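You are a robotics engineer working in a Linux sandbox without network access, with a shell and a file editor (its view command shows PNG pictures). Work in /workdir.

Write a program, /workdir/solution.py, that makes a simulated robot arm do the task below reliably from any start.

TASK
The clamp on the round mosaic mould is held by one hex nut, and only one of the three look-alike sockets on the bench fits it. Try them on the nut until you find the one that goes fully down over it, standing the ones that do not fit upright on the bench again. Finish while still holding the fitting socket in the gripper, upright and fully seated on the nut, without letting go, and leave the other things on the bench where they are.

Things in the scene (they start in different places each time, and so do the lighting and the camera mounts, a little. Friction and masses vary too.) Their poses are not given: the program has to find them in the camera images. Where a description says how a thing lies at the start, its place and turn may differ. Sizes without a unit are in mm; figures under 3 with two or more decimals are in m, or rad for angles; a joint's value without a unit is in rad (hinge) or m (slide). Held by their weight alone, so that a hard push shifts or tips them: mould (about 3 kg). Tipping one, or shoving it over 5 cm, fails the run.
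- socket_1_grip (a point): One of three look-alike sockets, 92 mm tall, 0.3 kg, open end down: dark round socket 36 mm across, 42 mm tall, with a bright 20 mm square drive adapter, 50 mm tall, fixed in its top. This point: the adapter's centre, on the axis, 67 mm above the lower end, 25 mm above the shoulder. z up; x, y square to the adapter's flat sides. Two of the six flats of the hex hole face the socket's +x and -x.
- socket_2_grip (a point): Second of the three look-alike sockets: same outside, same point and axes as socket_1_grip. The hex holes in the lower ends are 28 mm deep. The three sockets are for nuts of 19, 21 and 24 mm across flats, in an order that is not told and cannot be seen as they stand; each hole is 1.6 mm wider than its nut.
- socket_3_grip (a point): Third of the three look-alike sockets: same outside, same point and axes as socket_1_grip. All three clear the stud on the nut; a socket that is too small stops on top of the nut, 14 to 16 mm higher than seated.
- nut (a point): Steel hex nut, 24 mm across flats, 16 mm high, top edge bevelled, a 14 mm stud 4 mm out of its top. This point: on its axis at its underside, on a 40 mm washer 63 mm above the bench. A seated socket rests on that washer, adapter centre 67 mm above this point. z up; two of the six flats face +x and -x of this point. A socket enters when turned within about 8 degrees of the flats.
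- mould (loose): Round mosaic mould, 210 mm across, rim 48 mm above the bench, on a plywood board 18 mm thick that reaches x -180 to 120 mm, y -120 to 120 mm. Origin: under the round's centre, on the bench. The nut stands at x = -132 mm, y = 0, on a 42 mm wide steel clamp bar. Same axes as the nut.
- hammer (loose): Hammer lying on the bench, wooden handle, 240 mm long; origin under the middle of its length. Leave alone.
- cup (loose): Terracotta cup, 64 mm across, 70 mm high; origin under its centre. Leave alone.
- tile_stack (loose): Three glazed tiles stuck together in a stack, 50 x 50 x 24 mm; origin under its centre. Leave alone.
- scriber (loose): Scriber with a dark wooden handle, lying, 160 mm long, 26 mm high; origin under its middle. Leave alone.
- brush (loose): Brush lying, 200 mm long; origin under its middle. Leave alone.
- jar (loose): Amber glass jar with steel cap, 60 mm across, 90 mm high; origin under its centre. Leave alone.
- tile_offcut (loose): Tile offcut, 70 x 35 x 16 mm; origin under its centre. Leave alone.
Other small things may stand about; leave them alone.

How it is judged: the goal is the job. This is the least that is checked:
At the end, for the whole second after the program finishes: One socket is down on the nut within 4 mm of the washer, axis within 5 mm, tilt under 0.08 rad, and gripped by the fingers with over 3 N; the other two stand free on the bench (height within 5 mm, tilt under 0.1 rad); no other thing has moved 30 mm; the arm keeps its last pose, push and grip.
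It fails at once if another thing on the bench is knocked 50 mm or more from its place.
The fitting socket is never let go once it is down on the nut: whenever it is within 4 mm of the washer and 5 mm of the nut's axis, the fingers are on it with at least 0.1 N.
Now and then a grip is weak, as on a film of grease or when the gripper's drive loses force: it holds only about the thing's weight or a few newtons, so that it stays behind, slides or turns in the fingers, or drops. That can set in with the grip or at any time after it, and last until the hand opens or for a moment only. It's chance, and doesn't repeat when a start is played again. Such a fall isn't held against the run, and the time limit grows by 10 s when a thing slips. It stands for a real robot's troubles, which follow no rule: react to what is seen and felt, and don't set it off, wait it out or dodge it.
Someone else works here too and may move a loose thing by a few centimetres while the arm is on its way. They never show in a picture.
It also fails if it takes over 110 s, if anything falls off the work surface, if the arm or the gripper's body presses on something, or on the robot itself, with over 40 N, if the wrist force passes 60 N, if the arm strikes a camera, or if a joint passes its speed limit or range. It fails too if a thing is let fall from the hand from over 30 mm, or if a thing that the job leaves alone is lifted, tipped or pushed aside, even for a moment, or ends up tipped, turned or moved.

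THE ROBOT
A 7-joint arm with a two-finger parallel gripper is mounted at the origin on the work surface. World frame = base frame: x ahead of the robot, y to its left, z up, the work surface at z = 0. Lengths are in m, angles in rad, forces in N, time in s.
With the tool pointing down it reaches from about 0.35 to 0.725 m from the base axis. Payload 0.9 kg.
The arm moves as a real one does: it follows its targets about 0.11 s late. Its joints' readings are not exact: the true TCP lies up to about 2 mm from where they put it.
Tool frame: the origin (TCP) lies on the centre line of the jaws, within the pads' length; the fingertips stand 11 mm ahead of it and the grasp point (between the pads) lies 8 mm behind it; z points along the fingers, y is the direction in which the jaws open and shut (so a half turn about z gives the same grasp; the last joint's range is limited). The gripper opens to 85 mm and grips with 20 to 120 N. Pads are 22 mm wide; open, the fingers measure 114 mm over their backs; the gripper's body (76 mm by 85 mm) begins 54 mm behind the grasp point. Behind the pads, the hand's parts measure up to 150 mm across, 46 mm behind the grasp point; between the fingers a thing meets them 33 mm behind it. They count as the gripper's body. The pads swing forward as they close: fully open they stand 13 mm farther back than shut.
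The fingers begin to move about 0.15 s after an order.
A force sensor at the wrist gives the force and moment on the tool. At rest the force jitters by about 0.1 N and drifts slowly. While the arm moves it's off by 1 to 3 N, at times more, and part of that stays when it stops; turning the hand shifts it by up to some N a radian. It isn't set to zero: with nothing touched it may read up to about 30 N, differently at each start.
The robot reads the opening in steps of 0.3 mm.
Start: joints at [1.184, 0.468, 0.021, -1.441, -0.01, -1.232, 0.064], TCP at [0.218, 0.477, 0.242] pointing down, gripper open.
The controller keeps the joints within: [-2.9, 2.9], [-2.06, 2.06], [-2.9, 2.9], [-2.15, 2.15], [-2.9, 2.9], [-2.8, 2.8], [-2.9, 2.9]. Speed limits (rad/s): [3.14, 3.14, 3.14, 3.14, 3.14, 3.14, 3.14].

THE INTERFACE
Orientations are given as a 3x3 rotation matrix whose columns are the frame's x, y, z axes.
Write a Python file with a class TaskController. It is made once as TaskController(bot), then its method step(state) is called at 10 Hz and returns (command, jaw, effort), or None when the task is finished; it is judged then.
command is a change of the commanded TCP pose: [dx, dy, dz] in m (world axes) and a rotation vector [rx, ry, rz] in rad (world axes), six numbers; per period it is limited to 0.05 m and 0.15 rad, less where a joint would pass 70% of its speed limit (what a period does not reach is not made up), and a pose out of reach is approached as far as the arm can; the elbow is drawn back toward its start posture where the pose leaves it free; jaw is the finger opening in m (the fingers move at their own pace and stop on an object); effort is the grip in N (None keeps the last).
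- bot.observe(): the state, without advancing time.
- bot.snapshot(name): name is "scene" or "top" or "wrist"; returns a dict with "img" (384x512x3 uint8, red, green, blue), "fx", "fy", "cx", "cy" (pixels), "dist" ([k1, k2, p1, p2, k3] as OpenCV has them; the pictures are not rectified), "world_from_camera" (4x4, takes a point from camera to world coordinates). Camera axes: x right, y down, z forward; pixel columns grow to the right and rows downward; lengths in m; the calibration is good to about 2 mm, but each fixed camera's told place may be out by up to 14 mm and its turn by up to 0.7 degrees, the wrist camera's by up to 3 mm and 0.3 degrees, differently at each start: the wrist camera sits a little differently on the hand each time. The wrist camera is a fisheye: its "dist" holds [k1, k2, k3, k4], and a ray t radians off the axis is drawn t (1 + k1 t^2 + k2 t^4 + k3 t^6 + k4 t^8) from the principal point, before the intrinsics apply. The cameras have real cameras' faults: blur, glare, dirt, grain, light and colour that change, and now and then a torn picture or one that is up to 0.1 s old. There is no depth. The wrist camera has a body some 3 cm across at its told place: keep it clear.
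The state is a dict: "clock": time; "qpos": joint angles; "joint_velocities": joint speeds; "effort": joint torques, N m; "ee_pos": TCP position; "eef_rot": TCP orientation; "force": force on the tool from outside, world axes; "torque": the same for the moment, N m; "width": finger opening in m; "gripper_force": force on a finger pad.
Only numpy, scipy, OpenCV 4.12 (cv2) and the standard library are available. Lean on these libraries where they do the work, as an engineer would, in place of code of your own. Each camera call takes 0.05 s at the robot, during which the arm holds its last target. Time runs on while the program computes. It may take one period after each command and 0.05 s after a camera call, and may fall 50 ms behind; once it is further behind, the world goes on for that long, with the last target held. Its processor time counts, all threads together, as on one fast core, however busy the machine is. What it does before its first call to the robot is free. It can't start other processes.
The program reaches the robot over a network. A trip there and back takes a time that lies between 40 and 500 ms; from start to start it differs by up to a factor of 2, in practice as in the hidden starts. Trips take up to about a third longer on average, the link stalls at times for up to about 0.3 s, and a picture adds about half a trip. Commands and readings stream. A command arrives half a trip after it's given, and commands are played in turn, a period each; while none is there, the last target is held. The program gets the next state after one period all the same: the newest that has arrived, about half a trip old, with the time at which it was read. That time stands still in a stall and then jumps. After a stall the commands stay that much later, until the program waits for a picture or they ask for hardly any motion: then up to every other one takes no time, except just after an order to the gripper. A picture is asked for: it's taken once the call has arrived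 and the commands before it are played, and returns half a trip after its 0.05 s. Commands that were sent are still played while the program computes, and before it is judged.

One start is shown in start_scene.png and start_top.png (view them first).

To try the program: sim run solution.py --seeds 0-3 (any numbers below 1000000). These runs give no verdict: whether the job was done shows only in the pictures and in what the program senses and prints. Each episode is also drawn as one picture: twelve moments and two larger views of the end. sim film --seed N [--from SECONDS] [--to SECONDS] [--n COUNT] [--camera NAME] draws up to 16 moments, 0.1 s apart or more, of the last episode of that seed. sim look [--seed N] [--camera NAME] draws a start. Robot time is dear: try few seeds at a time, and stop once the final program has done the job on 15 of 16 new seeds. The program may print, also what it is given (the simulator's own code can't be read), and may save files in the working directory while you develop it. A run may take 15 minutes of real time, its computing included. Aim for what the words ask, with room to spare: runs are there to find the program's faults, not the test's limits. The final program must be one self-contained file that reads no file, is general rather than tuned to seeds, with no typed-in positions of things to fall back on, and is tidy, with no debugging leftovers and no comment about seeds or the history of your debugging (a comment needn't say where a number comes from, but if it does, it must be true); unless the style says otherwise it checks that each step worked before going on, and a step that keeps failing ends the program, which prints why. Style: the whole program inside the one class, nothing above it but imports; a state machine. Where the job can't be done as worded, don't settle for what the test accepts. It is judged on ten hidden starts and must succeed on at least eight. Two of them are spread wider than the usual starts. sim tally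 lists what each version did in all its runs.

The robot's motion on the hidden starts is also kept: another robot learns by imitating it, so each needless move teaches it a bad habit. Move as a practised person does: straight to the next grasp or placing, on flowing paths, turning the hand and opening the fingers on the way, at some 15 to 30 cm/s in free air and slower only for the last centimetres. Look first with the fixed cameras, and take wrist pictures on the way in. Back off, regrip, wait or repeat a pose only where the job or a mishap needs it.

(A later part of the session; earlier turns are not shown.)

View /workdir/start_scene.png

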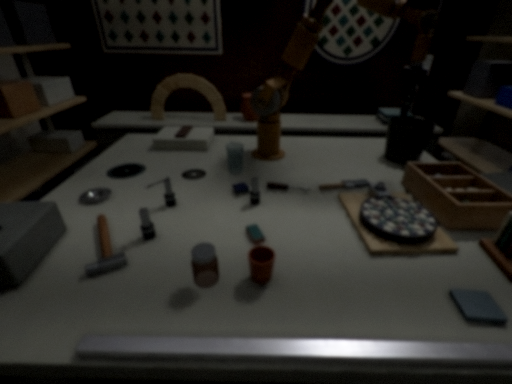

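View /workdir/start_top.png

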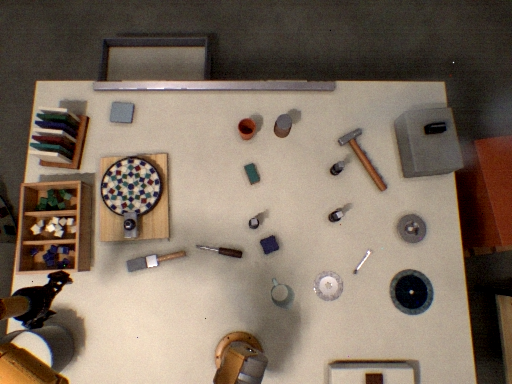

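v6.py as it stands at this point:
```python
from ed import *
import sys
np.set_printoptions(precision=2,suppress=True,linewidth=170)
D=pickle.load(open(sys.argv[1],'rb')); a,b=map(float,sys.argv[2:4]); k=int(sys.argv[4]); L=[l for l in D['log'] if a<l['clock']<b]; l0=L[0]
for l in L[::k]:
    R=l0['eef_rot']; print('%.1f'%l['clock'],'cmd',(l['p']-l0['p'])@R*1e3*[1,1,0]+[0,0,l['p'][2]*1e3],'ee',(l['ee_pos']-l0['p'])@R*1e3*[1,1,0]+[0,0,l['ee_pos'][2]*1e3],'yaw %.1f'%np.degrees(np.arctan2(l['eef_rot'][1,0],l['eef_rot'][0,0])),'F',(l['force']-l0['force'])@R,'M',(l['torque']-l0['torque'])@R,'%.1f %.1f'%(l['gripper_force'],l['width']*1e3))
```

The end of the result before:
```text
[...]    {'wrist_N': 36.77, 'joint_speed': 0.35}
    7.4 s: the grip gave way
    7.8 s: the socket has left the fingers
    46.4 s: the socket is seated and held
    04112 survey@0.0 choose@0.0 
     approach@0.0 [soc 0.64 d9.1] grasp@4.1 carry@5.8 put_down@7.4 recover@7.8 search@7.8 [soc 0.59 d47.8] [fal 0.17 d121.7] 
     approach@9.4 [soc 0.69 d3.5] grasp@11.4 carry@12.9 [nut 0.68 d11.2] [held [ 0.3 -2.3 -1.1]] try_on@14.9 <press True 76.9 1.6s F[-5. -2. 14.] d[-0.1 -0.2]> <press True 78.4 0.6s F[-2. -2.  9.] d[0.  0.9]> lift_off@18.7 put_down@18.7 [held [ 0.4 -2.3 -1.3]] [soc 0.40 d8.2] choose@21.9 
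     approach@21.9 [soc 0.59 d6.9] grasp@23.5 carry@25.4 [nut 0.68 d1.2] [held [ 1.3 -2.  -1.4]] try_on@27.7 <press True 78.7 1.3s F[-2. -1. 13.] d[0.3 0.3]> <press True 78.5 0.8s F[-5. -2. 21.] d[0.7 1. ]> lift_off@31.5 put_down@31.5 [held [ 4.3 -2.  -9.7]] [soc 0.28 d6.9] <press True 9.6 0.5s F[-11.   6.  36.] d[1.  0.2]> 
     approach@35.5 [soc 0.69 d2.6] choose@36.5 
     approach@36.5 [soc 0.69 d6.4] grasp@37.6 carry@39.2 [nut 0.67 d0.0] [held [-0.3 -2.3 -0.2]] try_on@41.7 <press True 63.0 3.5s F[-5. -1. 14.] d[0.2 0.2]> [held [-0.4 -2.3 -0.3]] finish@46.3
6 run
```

```bash
cd /workdir; python3 v6.py d/r_11370.pkl 12 15.5 2; echo; python3 v6.py d/r_07069.pkl 16.3 19.2 2; echo; python3 v6.py d/r_13773.pkl 5.6 8.2 1; sim film --seed 14 --from 11.5 --to 15 --n 8 --camera wrist; cat > t6.py <<'E'
import pickle,cv2,numpy as np
def cr(p,u,v,h,S=450):
    a=p['img'][v-h:v+h,u-h:u+h,::-1].astype(np.float32); a=255*(a/np.percentile(a,99)).clip(0,1)**.6
    return cv2.resize(a.astype(np.uint8),(S,S),interpolation=cv2.INTER_CUBIC)
g=lambda i,t:[p for p in pickle.load(open('d/r_%s.pkl'%i,'rb'))['pics'] if p['tag']==t]
cv2.imwrite('d/a.png',np.hstack([cr(g('04112','put_down')[1],236,255,65)]+[cr(g(i,'search')[-1],256,130,100) for i in('11370','07069','13773')]))
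E
python3 t6.py
```

View /workdir/d/a.png

```text
12.1 cmd [ 0.   0.  57.1] ee [-6.59  0.45 99.3 ] yaw 124.4 F [0. 0. 0.] M [0. 0. 0.] 0.0 42.0
12.2 cmd [-3.   -0.03 37.36] ee [ 4.41  1.26 81.53] yaw 124.7 F [ 2.25  0.36 -1.15] M [0.   0.07 0.01] 0.0 42.0
12.4 cmd [-4.54 -0.04 27.2 ] ee [ 3.45  1.24 52.59] yaw 124.8 F [0.01 0.5  1.5 ] M [0.01 0.06 0.01] 0.0 42.0
12.7 cmd [-5.79 -0.05 19.  ] ee [-0.32  0.97 36.13] yaw 124.6 F [-0.86 -0.51  0.31] M [0.01 0.05 0.01] 0.0 42.0
12.8 cmd [-5.79 -0.05 19.  ] ee [-3.81  0.84 26.34] yaw 124.4 F [-0.6   0.83  0.57] M [-0.    0.05  0.02] 0.0 42.0
13.1 cmd [-5.79 -0.05 19.  ] ee [-6.26 -0.01 19.8 ] yaw 124.4 F [ 0.37 -0.18  1.28] M [0.   0.05 0.01] 0.0 42.0
13.2 cmd [-5.79 -0.05 19.  ] ee [-7.54 -1.01 19.77] yaw 124.3 F [-0.69  1.62 -1.28] M [-0.3  -0.15 -0.04] 58.3 24.5
13.4 cmd [-5.79 -0.05 19.  ] ee [-7.21 -1.16 19.7 ] yaw 124.3 F [-2.32  0.   -0.15] M [-0.04 -0.37  0.01] 58.4 24.5
13.7 cmd [-5.79 -0.05 19.  ] ee [-6.65 -0.94 19.63] yaw 124.3 F [-2.29 -1.   -1.2 ] M [ 0.2  -0.45  0.05] 58.5 24.5
13.8 cmd [-5.79 -0.05 19.  ] ee [-6.22 -0.37 19.62] yaw 124.3 F [-2.59 -1.61 -1.14] M [ 0.28 -0.46  0.06] 58.5 24.5
14.1 cmd [-5.79 -0.05 19.  ] ee [-5.99 -0.03 19.61] yaw 124.3 F [-2.31 -1.34 -1.59] M [ 0.33 -0.45  0.07] 58.5 24.5
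14.2 cmd [-5.79 -0.05 19.  ] ee [-5.97  0.08 19.62] yaw 124.3 F [-2.43 -1.57 -1.71] M [ 0.36 -0.46  0.07] 58.5 24.5
14.4 cmd [-5.79 -0.05 19.  ] ee [-5.95  0.06 19.59] yaw 124.3 F [-2.22 -1.79 -2.04] M [ 0.4  -0.45  0.09] 58.6 24.5
14.7 cmd [-5.31 -0.05 22.18] ee [-5.94  0.09 19.6 ] yaw 124.3 F [-2.31 -2.04 -2.13] M [ 0.44 -0.46  0.09] 58.6 24.5
14.8 cmd [-1.48 -0.01 47.38] ee [-5.88  0.38 19.63] yaw 124.3 F [-2.61 -1.2  -0.75] M [ 0.29 -0.47  0.07] 58.5 24.5
15.1 cmd [ 1.54  0.03 80.85] ee [-4.66 -0.29 25.3 ] yaw 124.5 F [-1.7  -1.48  0.64] M [0.02 0.07 0.01] 0.0 42.0
15.2 cmd [-7.39  0.02 97.19] ee [-1.67  0.15 55.6 ] yaw 124.3 F [ 0.13 -0.16 -0.33] M [0.01 0.07 0.01] 0.0 42.0
15.4 cmd [-23.18  -0.   111.  ] ee [ 1.68  1.51 83.62] yaw 124.6 F [0.   0.31 0.02] M [0.01 0.07 0.  ] 0.0 42.0

16.3 cmd [ 0.    0.   97.91] ee [-27.7   10.82 129.61] yaw 80.9 F [0. 0. 0.] M [0. 0. 0.] 0.0 42.0
16.5 cmd [-0.1  -0.06 55.78] ee [ -6.62   3.26 120.58] yaw 73.3 F [ 0.67 -1.59  1.14] M [ 0.02 -0.02 -0.02] 0.0 42.0
16.7 cmd [-0.15 -0.08 36.38] ee [-1.5   1.76 98.29] yaw 70.7 F [-1.47  1.67  0.53] M [ 0.02 -0.07 -0.02] 0.0 42.0
16.9 cmd [-0.17 -0.1  25.03] ee [-1.03  0.17 55.79] yaw 70.4 F [-0.01 -1.4   2.54] M [ 0.02 -0.03 -0.04] 0.0 42.0
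17.1 cmd [-0.2  -0.11 16.  ] ee [-0.6   0.11 37.6 ] yaw 70.5 F [-0.92 -1.29  1.94] M [ 0.02 -0.04 -0.04] 0.0 42.0
17.3 cmd [-0.2  -0.11 16.  ] ee [ 0.29  0.32 25.56] yaw 70.5 F [-0.2  -1.34  1.55] M [ 0.01 -0.05 -0.04] 0.0 42.0
17.5 cmd [-0.2  -0.11 16.  ] ee [ 0.15 -0.24 16.88] yaw 70.5 F [-0.88 -1.07  1.72] M [ 0.02 -0.04 -0.04] 0.0 42.0
17.7 cmd [-0.2  -0.11 16.  ] ee [-0.08  0.21 16.46] yaw 70.5 F [-1.49 -2.46 -3.04] M [ 0.26  0.01 -0.08] 58.5 24.9
17.9 cmd [-0.2  -0.11 16.  ] ee [-0.22  0.13 16.19] yaw 70.6 F [-1.66 -2.09 -5.92] M [ 0.17 -0.02 -0.07] 58.7 24.9
18.1 cmd [-0.2  -0.11 16.  ] ee [-0.33  0.18 15.85] yaw 70.5 F [-1.91 -0.84 -1.29] M [-0.01 -0.18 -0.05] 59.2 24.9
18.3 cmd [-0.2  -0.11 16.  ] ee [-0.26 -0.18 15.4 ] yaw 70.6 F [-1.49 -0.04 -0.19] M [-0.19 -0.19 -0.01] 25.3 26.2
18.5 cmd [-0.2  -0.11 16.  ] ee [ 0.25 -0.6  15.7 ] yaw 70.6 F [-0.77 -1.19  1.25] M [-0.03 -0.02 -0.05] 24.9 26.2
18.7 cmd [-0.2  -0.11 16.  ] ee [ 0.32 -0.71 16.11] yaw 70.6 F [-0.39 -1.74  0.79] M [ 0.18  0.07 -0.06] 58.7 24.9
18.9 cmd [-0.2  -0.11 16.  ] ee [ 0.13 -0.36 16.33] yaw 70.6 F [-0.54 -1.27  2.18] M [ 0.12  0.01 -0.06] 58.9 24.5
19.1 cmd [-0.19 -0.1  19.81] ee [ 0.02 -0.19 16.42] yaw 70.6 F [-0.58 -1.33  3.07] M [ 0.1  -0.04 -0.05] 58.9 24.5

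5.7 cmd [ 0.  0. 61.] ee [ 1.19  0.97 74.24] yaw 45.4 F [0. 0. 0.] M [0. 0. 0.] 0.0 42.0
5.8 cmd [ 0.  0. 61.] ee [ 0.84  0.48 66.75] yaw 45.4 F [-0.16 -0.45 -0.56] M [-0.   -0.   -0.01] 0.0 42.0
5.9 cmd [ 0.  0. 61.] ee [ 0.44  0.   62.19] yaw 45.4 F [ 1.13 -0.09 -1.23] M [ 0.   -0.01 -0.  ] 0.0 42.0
6.0 cmd [ 0.  0. 61.] ee [ 0.43  0.08 61.53] yaw 45.3 F [ 1.29 -0.29 -1.42] M [-0.    0.01 -0.  ] 0.0 34.9
6.1 cmd [ 0.  0. 61.] ee [ 0.39 -0.07 61.17] yaw 45.3 F [ 0.81 -2.77 -3.26] M [ 0.27  0.   -0.  ] 0.5 21.3
6.2 cmd [ 0.  0. 61.] ee [ 0.42  0.14 61.12] yaw 45.3 F [  0.14  -4.68 -15.66] M [ 0.76 -0.16 -0.01] 60.4 19.4
6.3 cmd [ 0.01  0.01 64.94] ee [ 0.49  0.19 61.04] yaw 45.3 F [ 2.01 -0.31 -3.07] M [-0.29  0.07 -0.02] 60.0 19.4
6.4 cmd [ 0.03  0.02 72.02] ee [ 0.41  0.18 60.59] yaw 45.3 F [ 1.13 -0.58 -2.6 ] M [-0.09  0.01 -0.01] 10.9 20.0
6.5 cmd [ 0.03  0.02 74.98] ee [ 0.16  0.1  60.12] yaw 45.3 F [ 1.48 -0.   -1.75] M [-0.27  0.05 -0.01] 6.5 20.0
6.6 cmd [ 0.03  0.02 73.48] ee [ 0.2  -0.04 60.72] yaw 45.3 F [ 1.62 -1.06 -0.52] M [-0.01 -0.01 -0.  ] 6.3 20.0
7.0 cmd [ 0.03  0.02 71.98] ee [-0.01 -0.72 75.29] yaw 45.3 F [ 1.46 -1.34 -0.64] M [ 0.1  -0.02 -0.  ] 6.3 20.0
7.1 cmd [ 0.03  0.02 71.93] ee [ 0.15 -0.51 75.43] yaw 45.3 F [ 1.2  -1.24 -0.86] M [ 0.11 -0.04 -0.01] 6.3 20.0
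7.2 cmd [ 0.03  0.02 71.93] ee [ 0.13 -0.35 75.46] yaw 45.3 F [ 1.18 -1.8  -2.1 ] M [ 0.2  -0.02 -0.02] 6.5 20.0
7.3 cmd [-0.   -0.02 71.65] ee [ 0.39 -0.16 75.35] yaw 45.3 F [ 0.52 -2.02 -1.38] M [ 0.21 -0.07 -0.01] 6.5 20.0
7.4 cmd [-0.03 -0.04 71.34] ee [ 1.16  0.97 75.24] yaw 45.3 F [ 0.34 -1.48 -1.79] M [ 0.17 -0.07 -0.02] 6.6 20.0
7.5 cmd [-0.03 -0.04 71.34] ee [ 1.49  1.37 74.94] yaw 45.3 F [ 0.67 -1.36 -2.06] M [ 0.21 -0.04 -0.01] 6.7 20.0
7.6 cmd [-0.03 -0.04 70.74] ee [ 1.5   1.3  74.24] yaw 45.3 F [ 1.11 -0.88 -2.36] M [0.05 0.01 0.01] 6.8 20.0
7.7 cmd [-0.04 -0.04 69.92] ee [ 1.11  1.2  73.42] yaw 45.3 F [ 1.61  0.31 -1.89] M [-0.16  0.04 -0.  ] 7.0 20.0
7.8 cmd [-0.04 -0.04 69.29] ee [ 0.79  0.99 72.79] yaw 45.3 F [ 1.69  0.7  -2.13] M [-0.21  0.04  0.  ] 7.1 20.0
7.9 cmd [-0.04 -0.04 68.77] ee [ 0.57  0.58 72.27] yaw 45.3 F [ 1.28  0.03 -1.94] M [-0.22  0.02 -0.  ] 7.2 20.0
8.0 cmd [-0.04 -0.04 68.01] ee [ 0.4   0.33 71.51] yaw 45.3 F [ 0.8   0.32 -1.91] M [-0.24  0.01  0.  ] 7.3 20.0
8.1 cmd [-0.05 -0.02 67.1 ] ee [ 0.33  0.14 70.6 ] yaw 45.3 F [ 1.46  0.94 -1.81] M [-0.25  0.    0.01] 6.4 20.0
picture: /workdir/pics/part_0_14.png
```

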